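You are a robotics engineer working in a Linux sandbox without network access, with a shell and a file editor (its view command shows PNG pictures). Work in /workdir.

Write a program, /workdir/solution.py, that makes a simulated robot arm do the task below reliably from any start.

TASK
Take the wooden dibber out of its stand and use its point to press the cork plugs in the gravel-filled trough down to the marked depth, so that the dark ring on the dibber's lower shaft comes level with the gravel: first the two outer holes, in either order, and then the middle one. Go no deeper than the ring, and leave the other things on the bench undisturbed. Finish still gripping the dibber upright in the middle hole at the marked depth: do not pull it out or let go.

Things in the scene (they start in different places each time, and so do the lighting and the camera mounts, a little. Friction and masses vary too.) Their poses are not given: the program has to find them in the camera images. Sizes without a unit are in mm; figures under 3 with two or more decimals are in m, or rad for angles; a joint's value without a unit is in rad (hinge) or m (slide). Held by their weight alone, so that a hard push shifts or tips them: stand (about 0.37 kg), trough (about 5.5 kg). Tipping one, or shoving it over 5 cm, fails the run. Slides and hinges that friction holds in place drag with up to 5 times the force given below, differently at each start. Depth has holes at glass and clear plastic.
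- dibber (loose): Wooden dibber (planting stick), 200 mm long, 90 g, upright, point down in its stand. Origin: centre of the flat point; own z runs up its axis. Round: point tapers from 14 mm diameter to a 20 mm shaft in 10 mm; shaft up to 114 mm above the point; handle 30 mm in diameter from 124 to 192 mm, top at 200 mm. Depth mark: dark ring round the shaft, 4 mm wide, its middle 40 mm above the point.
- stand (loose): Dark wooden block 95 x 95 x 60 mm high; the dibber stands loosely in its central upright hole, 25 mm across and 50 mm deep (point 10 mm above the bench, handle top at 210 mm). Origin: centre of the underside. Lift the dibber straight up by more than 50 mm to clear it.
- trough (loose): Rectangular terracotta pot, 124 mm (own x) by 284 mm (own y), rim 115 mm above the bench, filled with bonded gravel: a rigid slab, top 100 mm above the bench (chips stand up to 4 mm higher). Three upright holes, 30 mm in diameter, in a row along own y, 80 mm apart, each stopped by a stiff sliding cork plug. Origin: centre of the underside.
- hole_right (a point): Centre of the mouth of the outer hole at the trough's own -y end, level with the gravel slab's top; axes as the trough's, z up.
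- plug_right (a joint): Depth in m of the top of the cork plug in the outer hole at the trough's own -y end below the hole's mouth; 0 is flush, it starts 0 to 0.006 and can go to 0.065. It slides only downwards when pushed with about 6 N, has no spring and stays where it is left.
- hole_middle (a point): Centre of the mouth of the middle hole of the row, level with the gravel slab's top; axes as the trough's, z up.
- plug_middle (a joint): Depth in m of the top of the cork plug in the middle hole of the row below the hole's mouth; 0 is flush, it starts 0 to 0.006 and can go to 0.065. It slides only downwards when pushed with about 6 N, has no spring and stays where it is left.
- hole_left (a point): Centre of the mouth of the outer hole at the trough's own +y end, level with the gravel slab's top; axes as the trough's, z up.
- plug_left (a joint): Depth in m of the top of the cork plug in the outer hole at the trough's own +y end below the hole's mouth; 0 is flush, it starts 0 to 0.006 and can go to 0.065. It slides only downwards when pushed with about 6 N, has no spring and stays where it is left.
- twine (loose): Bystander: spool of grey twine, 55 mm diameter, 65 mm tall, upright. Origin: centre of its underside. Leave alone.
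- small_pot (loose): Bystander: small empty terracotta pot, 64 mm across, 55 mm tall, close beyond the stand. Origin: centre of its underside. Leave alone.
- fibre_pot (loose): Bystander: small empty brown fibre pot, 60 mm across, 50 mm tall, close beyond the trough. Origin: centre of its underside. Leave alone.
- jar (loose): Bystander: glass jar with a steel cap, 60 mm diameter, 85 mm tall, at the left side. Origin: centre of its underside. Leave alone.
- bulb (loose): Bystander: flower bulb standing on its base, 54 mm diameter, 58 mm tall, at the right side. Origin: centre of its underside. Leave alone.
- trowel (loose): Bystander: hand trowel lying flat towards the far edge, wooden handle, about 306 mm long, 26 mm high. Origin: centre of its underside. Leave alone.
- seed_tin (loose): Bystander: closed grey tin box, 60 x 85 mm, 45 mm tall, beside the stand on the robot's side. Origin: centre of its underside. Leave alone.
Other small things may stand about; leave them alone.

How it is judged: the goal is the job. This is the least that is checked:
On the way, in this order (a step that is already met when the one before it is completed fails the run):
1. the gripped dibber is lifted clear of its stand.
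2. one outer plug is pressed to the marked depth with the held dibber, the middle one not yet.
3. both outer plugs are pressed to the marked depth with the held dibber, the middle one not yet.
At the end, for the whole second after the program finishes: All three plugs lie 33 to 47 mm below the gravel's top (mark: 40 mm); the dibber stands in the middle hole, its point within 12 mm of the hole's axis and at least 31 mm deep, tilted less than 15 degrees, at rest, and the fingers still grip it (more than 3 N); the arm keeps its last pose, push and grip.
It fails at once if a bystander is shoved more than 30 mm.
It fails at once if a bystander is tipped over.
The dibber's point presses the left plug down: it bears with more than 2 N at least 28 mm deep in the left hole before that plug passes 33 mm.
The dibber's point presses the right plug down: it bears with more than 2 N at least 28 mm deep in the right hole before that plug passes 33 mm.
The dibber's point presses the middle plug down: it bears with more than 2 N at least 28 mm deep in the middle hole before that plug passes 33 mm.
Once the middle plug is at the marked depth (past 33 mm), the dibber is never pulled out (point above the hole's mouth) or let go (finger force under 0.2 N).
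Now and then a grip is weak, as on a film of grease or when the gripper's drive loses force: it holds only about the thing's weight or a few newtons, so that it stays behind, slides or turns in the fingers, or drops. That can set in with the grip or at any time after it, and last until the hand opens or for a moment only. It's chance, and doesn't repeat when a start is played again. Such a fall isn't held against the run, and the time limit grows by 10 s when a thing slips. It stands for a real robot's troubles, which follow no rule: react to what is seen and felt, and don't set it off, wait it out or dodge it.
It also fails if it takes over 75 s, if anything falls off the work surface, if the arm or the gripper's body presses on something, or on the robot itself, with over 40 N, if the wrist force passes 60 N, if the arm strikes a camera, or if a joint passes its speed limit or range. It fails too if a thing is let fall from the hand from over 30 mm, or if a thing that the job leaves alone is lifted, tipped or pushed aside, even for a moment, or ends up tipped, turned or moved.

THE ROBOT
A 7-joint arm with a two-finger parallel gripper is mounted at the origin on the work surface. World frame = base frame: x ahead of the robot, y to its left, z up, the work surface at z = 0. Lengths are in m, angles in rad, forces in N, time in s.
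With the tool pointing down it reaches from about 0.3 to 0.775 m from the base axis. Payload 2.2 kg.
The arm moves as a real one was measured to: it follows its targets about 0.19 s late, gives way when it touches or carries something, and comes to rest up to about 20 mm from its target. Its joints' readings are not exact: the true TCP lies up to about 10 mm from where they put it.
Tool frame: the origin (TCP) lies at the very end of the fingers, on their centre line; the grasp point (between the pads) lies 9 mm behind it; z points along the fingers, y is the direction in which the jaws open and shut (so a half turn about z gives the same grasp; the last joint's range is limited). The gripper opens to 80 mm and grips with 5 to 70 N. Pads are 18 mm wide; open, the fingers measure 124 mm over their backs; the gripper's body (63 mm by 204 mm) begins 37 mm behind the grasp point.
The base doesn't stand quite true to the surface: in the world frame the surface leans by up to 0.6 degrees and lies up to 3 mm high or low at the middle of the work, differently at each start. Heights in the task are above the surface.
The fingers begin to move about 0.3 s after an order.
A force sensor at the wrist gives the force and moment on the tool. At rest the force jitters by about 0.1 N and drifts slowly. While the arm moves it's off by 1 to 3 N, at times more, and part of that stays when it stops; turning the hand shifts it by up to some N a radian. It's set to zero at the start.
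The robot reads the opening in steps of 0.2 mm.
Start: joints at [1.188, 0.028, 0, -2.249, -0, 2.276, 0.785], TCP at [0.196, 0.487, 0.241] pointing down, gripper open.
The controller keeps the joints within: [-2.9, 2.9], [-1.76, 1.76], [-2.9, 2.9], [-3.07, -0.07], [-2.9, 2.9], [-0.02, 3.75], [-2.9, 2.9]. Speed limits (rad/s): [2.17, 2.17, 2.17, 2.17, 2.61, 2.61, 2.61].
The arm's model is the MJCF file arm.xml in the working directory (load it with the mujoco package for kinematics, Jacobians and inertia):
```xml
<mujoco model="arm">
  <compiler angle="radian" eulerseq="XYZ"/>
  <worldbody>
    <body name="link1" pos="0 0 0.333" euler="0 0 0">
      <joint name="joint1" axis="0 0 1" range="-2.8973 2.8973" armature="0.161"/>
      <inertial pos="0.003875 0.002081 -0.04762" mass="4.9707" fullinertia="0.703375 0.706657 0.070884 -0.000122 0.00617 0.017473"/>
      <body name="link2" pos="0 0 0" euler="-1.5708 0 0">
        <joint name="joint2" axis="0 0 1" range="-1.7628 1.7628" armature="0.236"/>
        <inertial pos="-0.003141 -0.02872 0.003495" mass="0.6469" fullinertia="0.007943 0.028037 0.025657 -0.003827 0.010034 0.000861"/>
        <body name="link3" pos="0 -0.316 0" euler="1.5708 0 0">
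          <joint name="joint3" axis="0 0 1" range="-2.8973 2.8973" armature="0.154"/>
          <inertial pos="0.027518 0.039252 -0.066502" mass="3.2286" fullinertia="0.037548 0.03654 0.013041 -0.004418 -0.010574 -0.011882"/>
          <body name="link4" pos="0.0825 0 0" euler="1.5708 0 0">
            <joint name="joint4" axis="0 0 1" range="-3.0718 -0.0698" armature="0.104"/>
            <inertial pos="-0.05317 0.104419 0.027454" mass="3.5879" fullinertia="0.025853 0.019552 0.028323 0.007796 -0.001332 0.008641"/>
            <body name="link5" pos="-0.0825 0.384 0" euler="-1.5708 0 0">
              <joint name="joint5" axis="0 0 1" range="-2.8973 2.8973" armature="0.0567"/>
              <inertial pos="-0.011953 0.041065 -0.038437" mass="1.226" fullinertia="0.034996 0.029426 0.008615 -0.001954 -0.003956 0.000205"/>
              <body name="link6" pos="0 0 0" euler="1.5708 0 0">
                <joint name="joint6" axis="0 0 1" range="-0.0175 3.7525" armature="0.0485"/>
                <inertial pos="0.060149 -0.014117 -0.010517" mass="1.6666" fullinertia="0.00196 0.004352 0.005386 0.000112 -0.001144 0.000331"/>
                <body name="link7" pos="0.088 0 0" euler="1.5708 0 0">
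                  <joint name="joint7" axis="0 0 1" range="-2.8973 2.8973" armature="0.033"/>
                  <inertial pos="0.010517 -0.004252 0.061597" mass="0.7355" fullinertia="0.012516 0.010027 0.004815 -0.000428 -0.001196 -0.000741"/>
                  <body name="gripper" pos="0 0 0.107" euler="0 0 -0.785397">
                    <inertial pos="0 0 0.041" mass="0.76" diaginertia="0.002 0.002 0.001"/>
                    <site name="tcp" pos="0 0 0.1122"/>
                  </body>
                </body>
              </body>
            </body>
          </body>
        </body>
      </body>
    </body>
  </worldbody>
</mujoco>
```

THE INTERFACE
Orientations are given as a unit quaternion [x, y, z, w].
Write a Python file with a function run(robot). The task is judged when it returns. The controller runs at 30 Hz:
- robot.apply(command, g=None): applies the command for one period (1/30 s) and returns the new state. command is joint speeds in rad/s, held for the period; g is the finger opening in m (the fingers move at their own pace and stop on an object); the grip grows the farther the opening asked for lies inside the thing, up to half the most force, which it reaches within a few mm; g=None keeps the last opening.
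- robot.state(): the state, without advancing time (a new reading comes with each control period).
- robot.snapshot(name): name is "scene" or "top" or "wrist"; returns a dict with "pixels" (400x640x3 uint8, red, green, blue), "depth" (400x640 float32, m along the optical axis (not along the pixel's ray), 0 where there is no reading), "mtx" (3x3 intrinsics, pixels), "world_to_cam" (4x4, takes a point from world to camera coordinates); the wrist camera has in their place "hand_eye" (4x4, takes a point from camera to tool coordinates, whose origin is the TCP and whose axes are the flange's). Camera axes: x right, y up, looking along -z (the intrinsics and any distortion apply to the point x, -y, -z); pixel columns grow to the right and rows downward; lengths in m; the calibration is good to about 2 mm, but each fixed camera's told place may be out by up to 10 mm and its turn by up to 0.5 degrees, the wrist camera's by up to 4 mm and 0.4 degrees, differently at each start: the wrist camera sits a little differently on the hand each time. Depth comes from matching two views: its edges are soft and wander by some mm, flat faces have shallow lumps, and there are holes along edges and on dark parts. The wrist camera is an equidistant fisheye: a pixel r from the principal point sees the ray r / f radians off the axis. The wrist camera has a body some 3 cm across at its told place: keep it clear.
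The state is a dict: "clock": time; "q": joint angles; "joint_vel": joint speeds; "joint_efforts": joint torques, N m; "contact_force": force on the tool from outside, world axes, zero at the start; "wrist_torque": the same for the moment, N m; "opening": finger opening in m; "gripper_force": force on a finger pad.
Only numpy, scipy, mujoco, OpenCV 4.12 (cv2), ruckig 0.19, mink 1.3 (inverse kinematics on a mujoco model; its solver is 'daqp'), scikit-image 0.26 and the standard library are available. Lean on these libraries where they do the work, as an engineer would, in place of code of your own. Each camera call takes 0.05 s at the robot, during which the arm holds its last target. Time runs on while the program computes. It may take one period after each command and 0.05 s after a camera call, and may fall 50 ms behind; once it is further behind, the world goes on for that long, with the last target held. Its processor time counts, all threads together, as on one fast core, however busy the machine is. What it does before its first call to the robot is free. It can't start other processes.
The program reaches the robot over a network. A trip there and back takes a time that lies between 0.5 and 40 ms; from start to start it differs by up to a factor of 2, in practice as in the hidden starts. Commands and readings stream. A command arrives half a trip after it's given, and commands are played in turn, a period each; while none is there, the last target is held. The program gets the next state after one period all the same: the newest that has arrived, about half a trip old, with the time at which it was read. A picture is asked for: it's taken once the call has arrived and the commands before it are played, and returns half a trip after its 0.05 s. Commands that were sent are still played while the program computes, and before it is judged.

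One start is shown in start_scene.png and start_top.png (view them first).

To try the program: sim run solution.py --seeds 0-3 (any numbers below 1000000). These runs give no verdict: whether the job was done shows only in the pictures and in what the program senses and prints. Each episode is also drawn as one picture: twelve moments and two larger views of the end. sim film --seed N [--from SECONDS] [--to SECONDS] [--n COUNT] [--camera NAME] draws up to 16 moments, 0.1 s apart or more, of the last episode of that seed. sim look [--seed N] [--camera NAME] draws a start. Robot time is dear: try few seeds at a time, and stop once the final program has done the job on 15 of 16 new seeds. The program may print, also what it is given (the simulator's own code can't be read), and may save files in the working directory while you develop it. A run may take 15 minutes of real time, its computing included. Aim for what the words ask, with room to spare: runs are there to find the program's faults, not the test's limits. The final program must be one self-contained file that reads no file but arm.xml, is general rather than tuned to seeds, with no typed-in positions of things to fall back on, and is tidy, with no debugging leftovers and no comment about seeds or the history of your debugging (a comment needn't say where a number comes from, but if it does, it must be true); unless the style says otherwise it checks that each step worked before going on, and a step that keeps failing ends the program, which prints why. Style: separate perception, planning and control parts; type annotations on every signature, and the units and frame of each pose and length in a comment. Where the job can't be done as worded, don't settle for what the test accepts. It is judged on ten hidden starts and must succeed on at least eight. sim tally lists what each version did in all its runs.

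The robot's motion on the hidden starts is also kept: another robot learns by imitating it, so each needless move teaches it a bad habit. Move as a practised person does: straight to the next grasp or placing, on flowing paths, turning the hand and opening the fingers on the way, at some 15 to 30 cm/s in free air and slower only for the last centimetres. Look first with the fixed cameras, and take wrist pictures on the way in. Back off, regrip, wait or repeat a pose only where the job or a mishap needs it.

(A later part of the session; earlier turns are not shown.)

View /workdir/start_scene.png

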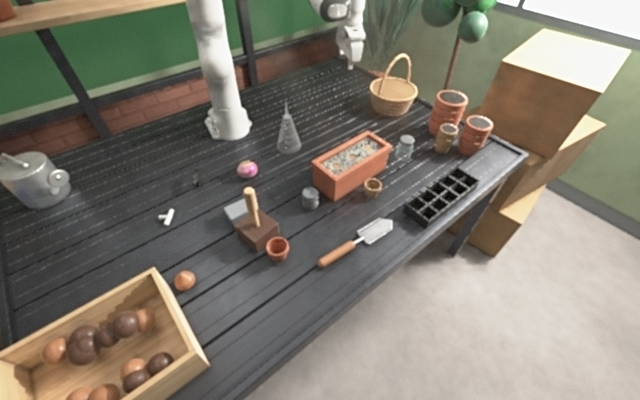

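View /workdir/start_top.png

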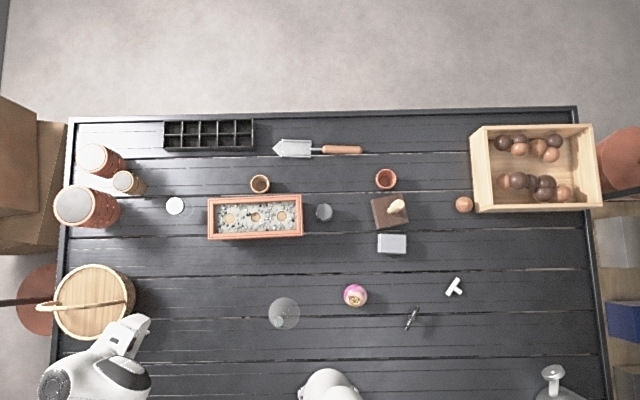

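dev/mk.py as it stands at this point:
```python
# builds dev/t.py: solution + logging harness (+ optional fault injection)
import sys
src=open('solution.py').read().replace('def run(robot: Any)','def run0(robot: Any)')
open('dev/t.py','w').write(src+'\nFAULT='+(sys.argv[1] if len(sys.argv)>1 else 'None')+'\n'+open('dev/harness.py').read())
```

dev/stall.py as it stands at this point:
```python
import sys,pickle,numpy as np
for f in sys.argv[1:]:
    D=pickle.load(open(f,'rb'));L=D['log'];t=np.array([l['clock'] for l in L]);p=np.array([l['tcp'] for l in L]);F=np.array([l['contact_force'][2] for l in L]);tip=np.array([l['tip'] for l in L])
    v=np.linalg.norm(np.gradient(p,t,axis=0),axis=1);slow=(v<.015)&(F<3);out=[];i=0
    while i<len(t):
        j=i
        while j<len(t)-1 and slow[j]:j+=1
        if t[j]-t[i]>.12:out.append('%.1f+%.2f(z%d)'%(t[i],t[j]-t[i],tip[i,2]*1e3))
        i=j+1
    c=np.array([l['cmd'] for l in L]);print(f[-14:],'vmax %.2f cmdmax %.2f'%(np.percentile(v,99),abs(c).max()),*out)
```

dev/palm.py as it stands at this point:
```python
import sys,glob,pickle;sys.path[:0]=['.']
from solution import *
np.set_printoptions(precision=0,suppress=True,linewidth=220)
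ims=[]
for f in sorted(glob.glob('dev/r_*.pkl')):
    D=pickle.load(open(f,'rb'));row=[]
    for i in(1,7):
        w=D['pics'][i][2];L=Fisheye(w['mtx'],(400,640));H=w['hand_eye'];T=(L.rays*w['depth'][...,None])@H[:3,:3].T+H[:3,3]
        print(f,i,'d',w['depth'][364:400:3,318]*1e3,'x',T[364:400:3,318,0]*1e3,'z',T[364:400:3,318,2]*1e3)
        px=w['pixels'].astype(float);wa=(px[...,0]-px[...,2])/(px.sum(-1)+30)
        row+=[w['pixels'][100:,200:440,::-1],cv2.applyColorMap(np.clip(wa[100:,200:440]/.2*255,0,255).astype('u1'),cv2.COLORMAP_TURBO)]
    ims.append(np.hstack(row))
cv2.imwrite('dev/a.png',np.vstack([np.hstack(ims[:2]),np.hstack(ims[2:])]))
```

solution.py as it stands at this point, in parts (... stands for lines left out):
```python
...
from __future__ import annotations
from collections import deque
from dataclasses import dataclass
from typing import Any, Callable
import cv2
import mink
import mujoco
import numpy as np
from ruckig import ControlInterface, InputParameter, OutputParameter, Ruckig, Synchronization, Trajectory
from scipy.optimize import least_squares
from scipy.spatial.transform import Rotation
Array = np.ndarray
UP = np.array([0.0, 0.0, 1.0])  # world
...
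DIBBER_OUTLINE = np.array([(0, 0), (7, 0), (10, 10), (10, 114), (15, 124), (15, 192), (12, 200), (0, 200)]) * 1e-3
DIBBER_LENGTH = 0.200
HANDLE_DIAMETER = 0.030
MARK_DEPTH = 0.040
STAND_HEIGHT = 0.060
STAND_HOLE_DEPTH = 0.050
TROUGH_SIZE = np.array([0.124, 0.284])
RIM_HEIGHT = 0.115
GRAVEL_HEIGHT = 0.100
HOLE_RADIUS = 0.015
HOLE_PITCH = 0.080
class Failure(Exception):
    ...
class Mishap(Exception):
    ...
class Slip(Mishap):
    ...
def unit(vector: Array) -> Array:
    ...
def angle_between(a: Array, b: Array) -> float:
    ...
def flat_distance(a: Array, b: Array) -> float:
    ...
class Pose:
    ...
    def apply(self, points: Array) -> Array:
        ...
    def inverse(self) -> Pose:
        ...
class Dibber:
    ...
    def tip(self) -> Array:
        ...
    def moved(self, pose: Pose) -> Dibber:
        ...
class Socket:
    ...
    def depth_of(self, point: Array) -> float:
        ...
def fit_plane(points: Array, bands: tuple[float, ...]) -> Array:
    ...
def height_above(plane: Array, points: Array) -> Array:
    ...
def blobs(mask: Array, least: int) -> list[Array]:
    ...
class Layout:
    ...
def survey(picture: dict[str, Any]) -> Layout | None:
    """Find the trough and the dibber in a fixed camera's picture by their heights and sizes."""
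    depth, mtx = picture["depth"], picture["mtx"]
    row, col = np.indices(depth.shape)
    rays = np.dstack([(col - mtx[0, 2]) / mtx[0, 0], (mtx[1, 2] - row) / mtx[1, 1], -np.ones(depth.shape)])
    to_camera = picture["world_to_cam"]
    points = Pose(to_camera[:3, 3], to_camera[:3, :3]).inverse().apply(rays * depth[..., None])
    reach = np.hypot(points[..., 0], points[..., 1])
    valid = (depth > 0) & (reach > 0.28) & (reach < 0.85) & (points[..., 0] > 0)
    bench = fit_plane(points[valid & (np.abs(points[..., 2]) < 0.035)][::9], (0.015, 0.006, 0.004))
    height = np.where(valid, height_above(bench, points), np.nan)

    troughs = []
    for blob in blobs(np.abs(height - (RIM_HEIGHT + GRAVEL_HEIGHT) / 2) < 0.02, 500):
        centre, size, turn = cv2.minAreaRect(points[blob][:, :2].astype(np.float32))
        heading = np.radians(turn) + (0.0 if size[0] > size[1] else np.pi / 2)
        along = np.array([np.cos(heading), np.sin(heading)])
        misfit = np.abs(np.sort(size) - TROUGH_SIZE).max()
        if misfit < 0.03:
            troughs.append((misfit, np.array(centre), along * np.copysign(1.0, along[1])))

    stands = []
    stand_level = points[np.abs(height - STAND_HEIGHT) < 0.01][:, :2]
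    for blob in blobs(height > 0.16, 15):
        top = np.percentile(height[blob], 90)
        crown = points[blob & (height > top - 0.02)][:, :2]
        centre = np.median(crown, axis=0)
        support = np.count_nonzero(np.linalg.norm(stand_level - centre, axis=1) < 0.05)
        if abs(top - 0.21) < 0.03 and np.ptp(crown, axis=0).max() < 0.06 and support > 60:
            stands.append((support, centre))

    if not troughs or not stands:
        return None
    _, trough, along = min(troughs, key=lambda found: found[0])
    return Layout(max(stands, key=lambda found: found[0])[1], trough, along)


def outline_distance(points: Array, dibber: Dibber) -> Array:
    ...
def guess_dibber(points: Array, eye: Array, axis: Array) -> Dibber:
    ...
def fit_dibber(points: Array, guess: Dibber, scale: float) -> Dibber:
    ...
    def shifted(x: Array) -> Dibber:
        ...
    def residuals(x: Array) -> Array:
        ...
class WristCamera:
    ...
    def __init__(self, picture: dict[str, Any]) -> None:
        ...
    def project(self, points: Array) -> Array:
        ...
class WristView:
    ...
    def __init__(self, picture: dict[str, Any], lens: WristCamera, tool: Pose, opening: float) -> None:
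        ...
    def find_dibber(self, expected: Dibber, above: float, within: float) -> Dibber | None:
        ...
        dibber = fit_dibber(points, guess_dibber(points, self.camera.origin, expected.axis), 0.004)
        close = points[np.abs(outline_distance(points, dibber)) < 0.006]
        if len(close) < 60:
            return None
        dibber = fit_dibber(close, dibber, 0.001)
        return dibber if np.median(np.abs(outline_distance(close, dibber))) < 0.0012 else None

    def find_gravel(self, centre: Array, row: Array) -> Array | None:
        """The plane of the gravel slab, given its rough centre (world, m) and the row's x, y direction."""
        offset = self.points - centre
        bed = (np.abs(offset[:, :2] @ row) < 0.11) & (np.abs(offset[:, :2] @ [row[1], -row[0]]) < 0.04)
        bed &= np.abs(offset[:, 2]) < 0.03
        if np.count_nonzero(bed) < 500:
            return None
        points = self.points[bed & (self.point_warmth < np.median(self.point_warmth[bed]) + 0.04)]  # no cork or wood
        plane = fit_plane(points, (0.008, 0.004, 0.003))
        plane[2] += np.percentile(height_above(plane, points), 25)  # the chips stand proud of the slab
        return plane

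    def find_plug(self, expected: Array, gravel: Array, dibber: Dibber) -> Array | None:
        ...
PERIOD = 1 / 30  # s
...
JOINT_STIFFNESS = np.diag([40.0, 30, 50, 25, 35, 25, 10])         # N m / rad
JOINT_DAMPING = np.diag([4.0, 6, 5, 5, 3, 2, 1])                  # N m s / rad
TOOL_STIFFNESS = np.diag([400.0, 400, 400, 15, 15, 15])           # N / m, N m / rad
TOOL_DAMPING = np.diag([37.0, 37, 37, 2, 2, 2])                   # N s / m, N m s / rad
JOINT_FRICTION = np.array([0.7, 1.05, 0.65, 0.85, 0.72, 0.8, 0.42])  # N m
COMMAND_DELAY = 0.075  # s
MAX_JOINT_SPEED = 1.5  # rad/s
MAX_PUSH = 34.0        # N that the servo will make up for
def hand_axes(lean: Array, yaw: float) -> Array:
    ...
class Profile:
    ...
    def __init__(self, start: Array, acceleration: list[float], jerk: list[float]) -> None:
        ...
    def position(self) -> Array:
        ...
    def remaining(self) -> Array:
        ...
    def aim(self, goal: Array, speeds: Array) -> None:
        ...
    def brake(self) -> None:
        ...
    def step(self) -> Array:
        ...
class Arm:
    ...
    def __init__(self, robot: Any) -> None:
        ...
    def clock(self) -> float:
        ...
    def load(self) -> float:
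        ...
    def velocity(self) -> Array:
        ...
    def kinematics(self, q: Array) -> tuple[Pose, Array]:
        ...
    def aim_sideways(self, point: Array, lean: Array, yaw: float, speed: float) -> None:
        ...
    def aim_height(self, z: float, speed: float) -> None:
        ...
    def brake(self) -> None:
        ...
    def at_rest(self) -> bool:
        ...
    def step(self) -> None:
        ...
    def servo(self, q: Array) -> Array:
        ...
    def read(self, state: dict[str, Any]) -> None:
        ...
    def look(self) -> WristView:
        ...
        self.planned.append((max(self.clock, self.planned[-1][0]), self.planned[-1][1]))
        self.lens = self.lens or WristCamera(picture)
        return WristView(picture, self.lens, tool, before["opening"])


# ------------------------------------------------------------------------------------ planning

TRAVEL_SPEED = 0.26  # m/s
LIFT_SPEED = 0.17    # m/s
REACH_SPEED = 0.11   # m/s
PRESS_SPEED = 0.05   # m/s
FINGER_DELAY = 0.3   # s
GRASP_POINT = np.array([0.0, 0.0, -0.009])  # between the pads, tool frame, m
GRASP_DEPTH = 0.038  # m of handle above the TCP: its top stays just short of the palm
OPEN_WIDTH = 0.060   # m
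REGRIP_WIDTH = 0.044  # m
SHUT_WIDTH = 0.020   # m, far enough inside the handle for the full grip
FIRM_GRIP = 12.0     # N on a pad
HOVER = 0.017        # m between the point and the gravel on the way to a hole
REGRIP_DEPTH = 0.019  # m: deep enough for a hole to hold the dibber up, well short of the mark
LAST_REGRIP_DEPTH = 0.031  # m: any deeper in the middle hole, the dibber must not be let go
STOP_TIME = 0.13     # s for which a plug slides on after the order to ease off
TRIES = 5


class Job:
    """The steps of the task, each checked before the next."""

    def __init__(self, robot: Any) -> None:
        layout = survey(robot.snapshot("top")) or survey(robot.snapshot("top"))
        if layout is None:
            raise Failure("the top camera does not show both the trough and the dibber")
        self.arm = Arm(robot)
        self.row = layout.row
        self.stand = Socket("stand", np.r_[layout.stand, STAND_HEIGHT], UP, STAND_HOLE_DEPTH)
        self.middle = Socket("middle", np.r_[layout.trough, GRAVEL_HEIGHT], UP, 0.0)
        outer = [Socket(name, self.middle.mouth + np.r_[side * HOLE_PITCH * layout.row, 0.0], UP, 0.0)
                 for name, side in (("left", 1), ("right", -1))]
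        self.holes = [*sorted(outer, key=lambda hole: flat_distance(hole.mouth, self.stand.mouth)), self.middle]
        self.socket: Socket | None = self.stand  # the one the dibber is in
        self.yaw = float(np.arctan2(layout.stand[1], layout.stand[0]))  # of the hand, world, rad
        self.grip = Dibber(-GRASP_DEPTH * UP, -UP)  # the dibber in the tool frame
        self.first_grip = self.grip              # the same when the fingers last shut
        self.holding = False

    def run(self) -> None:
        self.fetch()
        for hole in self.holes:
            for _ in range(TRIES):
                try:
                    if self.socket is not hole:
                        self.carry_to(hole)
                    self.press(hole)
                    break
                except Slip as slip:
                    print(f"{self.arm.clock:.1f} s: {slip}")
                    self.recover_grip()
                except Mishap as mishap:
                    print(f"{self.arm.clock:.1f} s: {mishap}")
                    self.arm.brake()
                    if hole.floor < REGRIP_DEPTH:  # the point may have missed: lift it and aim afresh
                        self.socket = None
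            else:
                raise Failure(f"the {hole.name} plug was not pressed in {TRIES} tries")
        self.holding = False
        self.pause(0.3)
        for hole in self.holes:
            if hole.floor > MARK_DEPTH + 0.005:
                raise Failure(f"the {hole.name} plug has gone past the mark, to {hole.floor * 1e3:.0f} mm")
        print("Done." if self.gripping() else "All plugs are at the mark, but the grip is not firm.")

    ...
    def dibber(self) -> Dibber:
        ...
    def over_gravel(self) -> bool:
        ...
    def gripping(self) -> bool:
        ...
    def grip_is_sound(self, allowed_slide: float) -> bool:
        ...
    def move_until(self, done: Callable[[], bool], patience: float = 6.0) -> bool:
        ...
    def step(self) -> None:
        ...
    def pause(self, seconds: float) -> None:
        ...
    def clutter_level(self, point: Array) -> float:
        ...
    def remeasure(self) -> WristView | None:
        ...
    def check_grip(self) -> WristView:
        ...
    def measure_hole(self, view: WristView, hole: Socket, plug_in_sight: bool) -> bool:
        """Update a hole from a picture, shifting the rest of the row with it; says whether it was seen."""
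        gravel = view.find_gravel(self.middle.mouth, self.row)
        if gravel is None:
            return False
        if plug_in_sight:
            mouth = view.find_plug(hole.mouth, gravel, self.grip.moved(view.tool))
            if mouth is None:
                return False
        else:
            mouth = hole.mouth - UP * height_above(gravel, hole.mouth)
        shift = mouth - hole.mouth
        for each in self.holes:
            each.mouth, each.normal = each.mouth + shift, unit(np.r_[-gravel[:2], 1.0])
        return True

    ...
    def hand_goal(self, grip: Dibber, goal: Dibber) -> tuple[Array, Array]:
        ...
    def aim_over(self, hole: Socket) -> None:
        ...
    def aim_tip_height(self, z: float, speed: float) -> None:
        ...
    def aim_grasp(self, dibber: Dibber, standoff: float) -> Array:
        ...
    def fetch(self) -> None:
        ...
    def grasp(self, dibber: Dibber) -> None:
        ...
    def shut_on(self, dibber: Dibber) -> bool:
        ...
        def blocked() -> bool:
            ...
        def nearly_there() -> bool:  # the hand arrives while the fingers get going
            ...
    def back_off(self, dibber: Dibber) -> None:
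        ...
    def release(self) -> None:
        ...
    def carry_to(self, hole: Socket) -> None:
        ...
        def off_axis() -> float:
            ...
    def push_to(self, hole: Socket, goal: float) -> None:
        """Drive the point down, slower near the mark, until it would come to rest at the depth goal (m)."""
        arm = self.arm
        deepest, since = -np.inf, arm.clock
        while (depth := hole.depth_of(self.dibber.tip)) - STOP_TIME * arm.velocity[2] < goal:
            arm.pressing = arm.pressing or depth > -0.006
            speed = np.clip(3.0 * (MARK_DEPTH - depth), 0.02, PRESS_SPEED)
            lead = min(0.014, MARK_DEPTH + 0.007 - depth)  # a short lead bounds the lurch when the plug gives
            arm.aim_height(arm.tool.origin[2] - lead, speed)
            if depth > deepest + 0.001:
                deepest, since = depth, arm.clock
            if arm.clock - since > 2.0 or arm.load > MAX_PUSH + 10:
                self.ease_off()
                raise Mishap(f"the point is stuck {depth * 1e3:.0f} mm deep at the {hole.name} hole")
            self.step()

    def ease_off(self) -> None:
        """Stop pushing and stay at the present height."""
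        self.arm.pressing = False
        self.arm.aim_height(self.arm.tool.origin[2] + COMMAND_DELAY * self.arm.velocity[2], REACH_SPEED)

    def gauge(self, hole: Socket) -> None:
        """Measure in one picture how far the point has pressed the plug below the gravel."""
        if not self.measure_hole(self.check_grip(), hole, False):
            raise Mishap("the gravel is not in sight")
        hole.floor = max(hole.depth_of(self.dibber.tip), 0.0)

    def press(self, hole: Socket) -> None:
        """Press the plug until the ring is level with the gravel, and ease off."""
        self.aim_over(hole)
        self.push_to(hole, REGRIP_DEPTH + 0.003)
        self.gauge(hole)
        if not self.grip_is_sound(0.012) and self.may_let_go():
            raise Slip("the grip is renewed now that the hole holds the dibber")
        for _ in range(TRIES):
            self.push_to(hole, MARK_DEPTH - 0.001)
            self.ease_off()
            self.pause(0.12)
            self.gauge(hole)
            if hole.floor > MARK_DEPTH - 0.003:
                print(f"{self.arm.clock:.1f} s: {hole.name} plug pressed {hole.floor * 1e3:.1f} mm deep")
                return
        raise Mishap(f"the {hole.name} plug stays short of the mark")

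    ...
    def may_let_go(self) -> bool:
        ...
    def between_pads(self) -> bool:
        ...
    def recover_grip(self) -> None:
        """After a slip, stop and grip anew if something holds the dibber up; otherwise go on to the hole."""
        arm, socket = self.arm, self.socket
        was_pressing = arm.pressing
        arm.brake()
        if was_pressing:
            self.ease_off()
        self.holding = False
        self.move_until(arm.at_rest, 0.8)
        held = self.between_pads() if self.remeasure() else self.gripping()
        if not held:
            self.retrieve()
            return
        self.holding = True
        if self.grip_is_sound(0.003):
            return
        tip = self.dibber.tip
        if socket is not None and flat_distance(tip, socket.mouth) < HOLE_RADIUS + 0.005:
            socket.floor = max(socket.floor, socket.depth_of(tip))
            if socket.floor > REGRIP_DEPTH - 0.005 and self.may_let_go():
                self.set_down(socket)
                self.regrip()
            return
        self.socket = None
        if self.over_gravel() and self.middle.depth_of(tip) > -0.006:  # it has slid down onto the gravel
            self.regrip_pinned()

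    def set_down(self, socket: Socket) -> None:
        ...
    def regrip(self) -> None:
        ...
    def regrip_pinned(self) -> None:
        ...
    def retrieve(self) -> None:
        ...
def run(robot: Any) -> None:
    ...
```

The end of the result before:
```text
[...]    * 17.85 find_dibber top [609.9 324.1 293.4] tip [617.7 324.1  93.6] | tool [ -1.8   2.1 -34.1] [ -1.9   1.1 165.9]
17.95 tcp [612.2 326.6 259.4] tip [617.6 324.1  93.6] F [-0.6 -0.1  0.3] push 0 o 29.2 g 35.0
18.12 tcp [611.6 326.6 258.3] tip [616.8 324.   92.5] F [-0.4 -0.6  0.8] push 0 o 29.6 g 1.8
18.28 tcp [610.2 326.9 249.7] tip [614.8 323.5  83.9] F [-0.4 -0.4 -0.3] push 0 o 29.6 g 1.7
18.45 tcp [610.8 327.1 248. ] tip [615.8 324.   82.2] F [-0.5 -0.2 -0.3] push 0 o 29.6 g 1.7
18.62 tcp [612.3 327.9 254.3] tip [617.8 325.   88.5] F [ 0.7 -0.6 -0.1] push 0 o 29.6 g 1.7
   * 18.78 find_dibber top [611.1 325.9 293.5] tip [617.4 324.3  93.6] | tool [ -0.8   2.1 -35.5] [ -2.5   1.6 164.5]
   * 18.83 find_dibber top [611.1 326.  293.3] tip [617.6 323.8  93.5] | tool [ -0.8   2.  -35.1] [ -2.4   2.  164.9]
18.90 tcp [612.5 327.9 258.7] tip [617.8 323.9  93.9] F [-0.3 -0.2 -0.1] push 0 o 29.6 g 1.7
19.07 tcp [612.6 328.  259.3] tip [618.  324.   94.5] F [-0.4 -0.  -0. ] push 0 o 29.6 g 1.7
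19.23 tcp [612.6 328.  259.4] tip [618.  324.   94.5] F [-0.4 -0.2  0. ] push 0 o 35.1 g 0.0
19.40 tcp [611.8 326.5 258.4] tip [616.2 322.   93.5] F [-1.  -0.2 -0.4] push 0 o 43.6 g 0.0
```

```bash
cd /workdir; cat dev/edlib.py - > dev/ed7.py <<'E'
between("        deepest, since = -np.inf, arm.clock","            if depth > deepest",'''        deepest, since = -np.inf, arm.clock
        overreach = 0.002  # m past the mark at which the plan ends, as the arm stops a little short under load
        while (depth := hole.depth_of(self.dibber.tip)) - COMMAND_DELAY * arm.velocity[2] < goal:
            arm.pressing = arm.pressing or depth > -0.006
            planned_depth = depth + arm.tool.origin[2] - arm.vertical.position[0]
            if planned_depth > MARK_DEPTH + overreach - 0.001 and arm.velocity[2] > -0.008:
                overreach = min(overreach + 0.008 * PERIOD, 0.009)
            lead = min(0.014, MARK_DEPTH + overreach - depth)  # a short lead bounds the lurch when the plug gives
            arm.aim_height(arm.tool.origin[2] - lead, np.clip(5.0 * (MARK_DEPTH - planned_depth), 0.025, PRESS_SPEED))
''')
rep("until it would come to rest at the depth goal (m)","until it is about to pass the depth goal (m)")
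rep("STOP_TIME = 0.13     # s for which a plug slides on after the order to ease off\nTRIES = 5","TRIES = 6")
rep("self.push_to(hole, REGRIP_DEPTH + 0.003)","self.push_to(hole, REGRIP_DEPTH + 0.001)")
rep("self.push_to(hole, MARK_DEPTH - 0.001)","self.push_to(hole, MARK_DEPTH - 0.0013)")
rep('''    def gauge(self, hole: Socket) -> None:
        """Measure in one picture how far the point has pressed the plug below the gravel."""''','''    def gauge(self, hole: Socket) -> float:
        """Measure in one picture how deep (m) the point is below the gravel."""''')
rep("""        hole.floor = max(hole.depth_of(self.dibber.tip), 0.0)
""","""        depth = hole.depth_of(self.dibber.tip)
        hole.floor = max(hole.floor, depth)
        return depth
""")
rep("""            self.gauge(hole)
            if hole.floor > MARK_DEPTH - 0.003:""","""            if self.gauge(hole) > MARK_DEPTH - 0.003:""")
rep("""        self.holding = False
        self.move_until(arm.at_rest, 0.8)
""","""        self.holding = False
        lowest, deadline = arm.tool.origin[2], arm.clock + 0.8
        while not arm.at_rest() and arm.clock < deadline:
            arm.step()
            lowest = min(lowest, arm.tool.origin[2])
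        rebound = arm.tool.origin[2] - lowest if was_pressing else 0.0  # m by which the plug may lie deeper
""")
rep("socket.floor = max(socket.floor, socket.depth_of(tip))","socket.floor = max(socket.floor, socket.depth_of(tip) + rebound)")
rep("""        if self.grip_is_sound(0.003):
            return
        tip""","""        sound, tip""")
rep("sound, tip = self.dibber.tip","sound, tip = self.grip_is_sound(0.003), self.dibber.tip")
rep("            if socket.floor > REGRIP_DEPTH - 0.005 and","            if not sound and socket.floor > REGRIP_DEPTH - 0.005 and")
rep("        if self.over_gravel() and self.middle.depth_of(tip) > -0.006:  # it has slid down onto the gravel","        if not sound and self.over_gravel() and self.middle.depth_of(tip) > -0.006:  # slid down onto the gravel")
between("TRAVEL_SPEED = 0.26","TRIES = 6",'''TRAVEL_SPEED = 0.26        # m/s
LIFT_SPEED = 0.17          # m/s
REACH_SPEED = 0.11         # m/s
PRESS_SPEED = 0.05         # m/s
FINGER_DELAY = 0.3         # s
GRASP_POINT = -0.009 * UP  # between the pads, tool frame, m
GRASP_DEPTH = 0.038        # m of handle above the TCP: its top stays just short of the palm
OPEN_WIDTH = 0.060         # m
REGRIP_WIDTH = 0.044       # m
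SHUT_WIDTH = 0.020         # m, far enough inside the handle for the full grip
FIRM_GRIP = 12.0           # N on a pad
HOVER = 0.017              # m between the point and the gravel on the way to a hole
REGRIP_DEPTH = 0.019       # m: deep enough for a hole to hold the dibber up, well short of the mark
LAST_REGRIP_DEPTH = 0.031  # m: any deeper in the middle hole, the dibber must not be let go
''')
rep("self.first_grip = self.grip              # the","self.first_grip = self.grip                 # the")
open('solution.py','w').write(s)
E
python dev/ed7.py; mv dev/r_* dev/old; python dev/mk.py; sim run dev/t.py --seeds 30-33 | grep -v drawn; python dev/stall.py dev/r_*
```

```text
seed 30: ran (17.93 s)
  peaks (forces smoothed over 0.04 s; joint_speed as a share of its limit): {'wrist_N': 12.12, 'joint_speed': 0.25}
  printed:
    9.3 s: left plug pressed 38.8 mm deep
    12.7 s: right plug pressed 38.7 mm deep
    16.3 s: middle plug pressed 39.6 mm deep
    Done.
    end force [0.  0.3 0.7] grip 35.0 open 0.029232
    /workdir/dev/r_7618953804.pkl
seed 31: ran (19.71 s, 0.12 s of it while the program computed)
  peaks (forces smoothed over 0.04 s; joint_speed as a share of its limit): {'wrist_N': 11.65, 'joint_speed': 0.36}
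  printed:
    10.6 s: right plug pressed 39.2 mm deep
    14.5 s: left plug pressed 39.8 mm deep
    18.0 s: middle plug pressed 39.3 mm deep
    Done.
    end force [-0.4 -0.   1.9] grip 34.9 open 0.029232
    /workdir/dev/r_7602943889.pkl
seed 32: ran (19.21 s, 0.05 s of it while the program computed)
  peaks (forces smoothed over 0.04 s; joint_speed as a share of its limit): {'wrist_N': 11.79, 'joint_speed': 0.31}
  printed:
    10.4 s: right plug pressed 39.7 mm deep
    14.1 s: left plug pressed 39.1 mm deep
    17.6 s: middle plug pressed 38.9 mm deep
    Done.
    end force [-0.7 -0.5  1.6] grip 35.0 open 0.029232
    /workdir/dev/r_7621886468.pkl
seed 33: ran (19.12 s, 0.05 s of it while the program computed)
  peaks (forces smoothed over 0.04 s; joint_speed as a share of its limit): {'wrist_N': 12.03, 'joint_speed': 0.3}
  printed:
    10.3 s: right plug pressed 39.5 mm deep
    14.1 s: left plug pressed 39.7 mm deep
    17.5 s: middle plug pressed 39.5 mm deep
    Done.
    end force [-0.9 -0.1  1.3] grip 35.0 open 0.029232
    /workdir/dev/r_7619705656.pkl
4 run
7602943889.pkl vmax 0.28 cmdmax 1.05 0.1+0.23(z77) 5.0+0.59(z17) 10.7+0.17(z69) 12.6+0.23(z117) 14.7+0.13(z69) 18.1+0.20(z69)
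7618953804.pkl vmax 0.28 cmdmax 1.15 0.1+0.23(z77) 3.4+0.60(z12) 12.7+0.33(z66) 16.4+0.20(z65)
7619705656.pkl vmax 0.28 cmdmax 1.06 0.1+0.23(z77) 4.7+0.58(z15) 10.4+0.13(z63) 17.6+0.20(z63)
7621886468.pkl vmax 0.28 cmdmax 1.06 0.1+0.23(z77) 4.7+0.59(z19) 10.5+0.13(z70) 14.3+0.13(z71) 17.7+0.20(z71)
```

```bash
cd /workdir; cat dev/edlib.py - > dev/ed8.py <<'E'
rep("np.abs(height - (RIM_HEIGHT + GRAVEL_HEIGHT) / 2) < 0.02, 500","(height > GRAVEL_HEIGHT - 0.006) & (height < RIM_HEIGHT + 0.015), 500")
open('solution.py','w').write(s)
E
python dev/ed8.py; cat > dev/chk.py <<'E'
import sys,glob,pickle;sys.path[:0]=['.']
np=__import__('numpy');np.set_printoptions(precision=1,suppress=True,linewidth=220)
src=open('solution.py').read().replace("    if not troughs or","    print(' misfit',[round(t[0]*1e3) for t in troughs],'support',[int(x[0]) for x in stands],end=' ')\n    if not troughs or")
import types;S=types.ModuleType('S');sys.modules['S']=S;exec(src,S.__dict__)
for f in sorted(glob.glob('dev/old/r_*.pkl')+glob.glob('dev/r_*.pkl')):
    D=pickle.load(open(f,'rb'));l=S.survey(D['pics'][0][2]);L=S.WristCamera(D['pics'][1][2])
    pl=[(i,T,o) for i,n,dt,T,o in D['ev'] if n=='find_plug'];out=[]
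    miss=sum(o is None for _,_,o in pl)
    if len(pl)==6 and not miss:
        i,T,mid=pl[-1];G=[o for j,n,_,_,o in D['ev'] if n=='find_gravel' and j==i][0]
        for (i,T,_),(_,_,h) in((pl[2],pl[1]),(pl[4],pl[3])):
            pass
        for k,hh in((4,3),):
            i,T,_=pl[k];v=S.WristView(D['pics'][i][2],L,S.Pose(*T),.03);G=[o for j,n,_,_,o in D['ev'] if n=='find_gravel' and j==i][0]
            m=(np.linalg.norm(v.points[:,:2]-pl[hh][2][:2],axis=1)<.012);h=-S.height_above(G,v.points[m]);h=h[h>.03];out=[len(h),round(float(np.median(h))*1e3,1) if len(h) else 0]
    print(f[-14:-4],l.stand*1e3,l.trough*1e3,'plug miss',miss,'second plug top depth',out)
E
python dev/chk.py
```

```text
 misfit [3] support [559] 6099424935 [595.1 237.4] [ 559.3 -249.3] plug miss 0 second plug top depth []
 misfit [7] support [495] 6104122850 [557.9 216.8] [ 588.8 -233.1] plug miss 0 second plug top depth [69, 41.3]
 misfit [5] support [514] 6106555694 [ 562.8 -197.6] [536.4 259.4] plug miss 0 second plug top depth [73, 41.0]
 misfit [1] support [514] 6117754550 [ 577.5 -203. ] [518.4 221.6] plug miss 0 second plug top depth [53, 42.2]
 misfit [3] support [559] 6327013273 [595.1 237.4] [ 559.3 -249.3] plug miss 0 second plug top depth [75, 39.3]
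 misfit [2] support [527] 6344796511 [587.9 211.6] [ 542.5 -199.1] plug miss 0 second plug top depth [82, 39.5]
 misfit [3] support [535] 6347868216 [557.7 196.9] [ 596.3 -258.1] plug miss 0 second plug top depth [72, 39.5]
 misfit [2] support [520] 6348875403 [ 598.1 -242.5] [588.2 270.4] plug miss 0 second plug top depth [66, 38.9]
 misfit [5] support [528] 6392067773 [512.8 261.3] [ 513.1 -233.7] plug miss 0 second plug top depth [67, 39.5]
 misfit [1] support [579] 6393270941 [ 530.6 -186. ] [545.1 216.2] plug miss 0 second plug top depth [65, 38.1]
 misfit [2] support [505] 6524199389 [ 530.3 -231.4] [544.7 189.5] plug miss 0 second plug top depth [63, 39.3]
 misfit [5] support [564] 6591401055 [575.9 271.8] [ 590.3 -217.6] plug miss 0 second plug top depth [68, 39.4]
 misfit [6] support [529] 6683067755 [ 536.6 -253. ] [551.  269.3] plug miss 0 second plug top depth [59, 38.8]
 misfit [4] support [524] 6751401553 [566.9 248.6] [ 572.1 -227.6] plug miss 0 second plug top depth [66, 40.1]
 misfit [6] support [529] 6885578507 [ 536.6 -253. ] [551.  269.3] plug miss 0 second plug top depth [70, 38.2]
 misfit [3] support [543] 6933330118 [ 531.5 -223. ] [553.8 247.2] plug miss 0 second plug top depth []
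 misfit [3] support [515] 7005865769 [502.6 200.9] [ 521.7 -274.1] plug miss 0 second plug top depth [77, 39.6]
 misfit [7] support [541] 7100771016 [572.9 233.2] [ 544.7 -252.4] plug miss 0 second plug top depth [65, 39.4]
 misfit [3] support [543] 7217497764 [ 531.5 -223. ] [553.8 247.2] plug miss 0 second plug top depth [69, 41.3]
 misfit [5] support [527] 7373290058 [ 577.1 -246.2] [601.9 249.6] plug miss 0 second plug top depth [81, 38.6]
 misfit [5] support [502] 7480340120 [507.4 220.1] [ 584.8 -192.1] plug miss 0 second plug top depth [66, 41.5]
 misfit [4] support [535] 7602943889 [ 600. -259.] [585.4 197. ] plug miss 0 second plug top depth [69, 39.3]
 misfit [4] support [574] 7618953804 [568.9 251.7] [ 526.8 -242.2] plug miss 0 second plug top depth [83, 38.4]
 misfit [2] support [568] 7619705656 [ 547.9 -218.9] [566.3 221.9] plug miss 0 second plug top depth [72, 40.6]
 misfit [7] support [577] 7621886468 [ 521. -206.] [572.1 283.8] plug miss 0 second plug top depth [72, 38.7]
```

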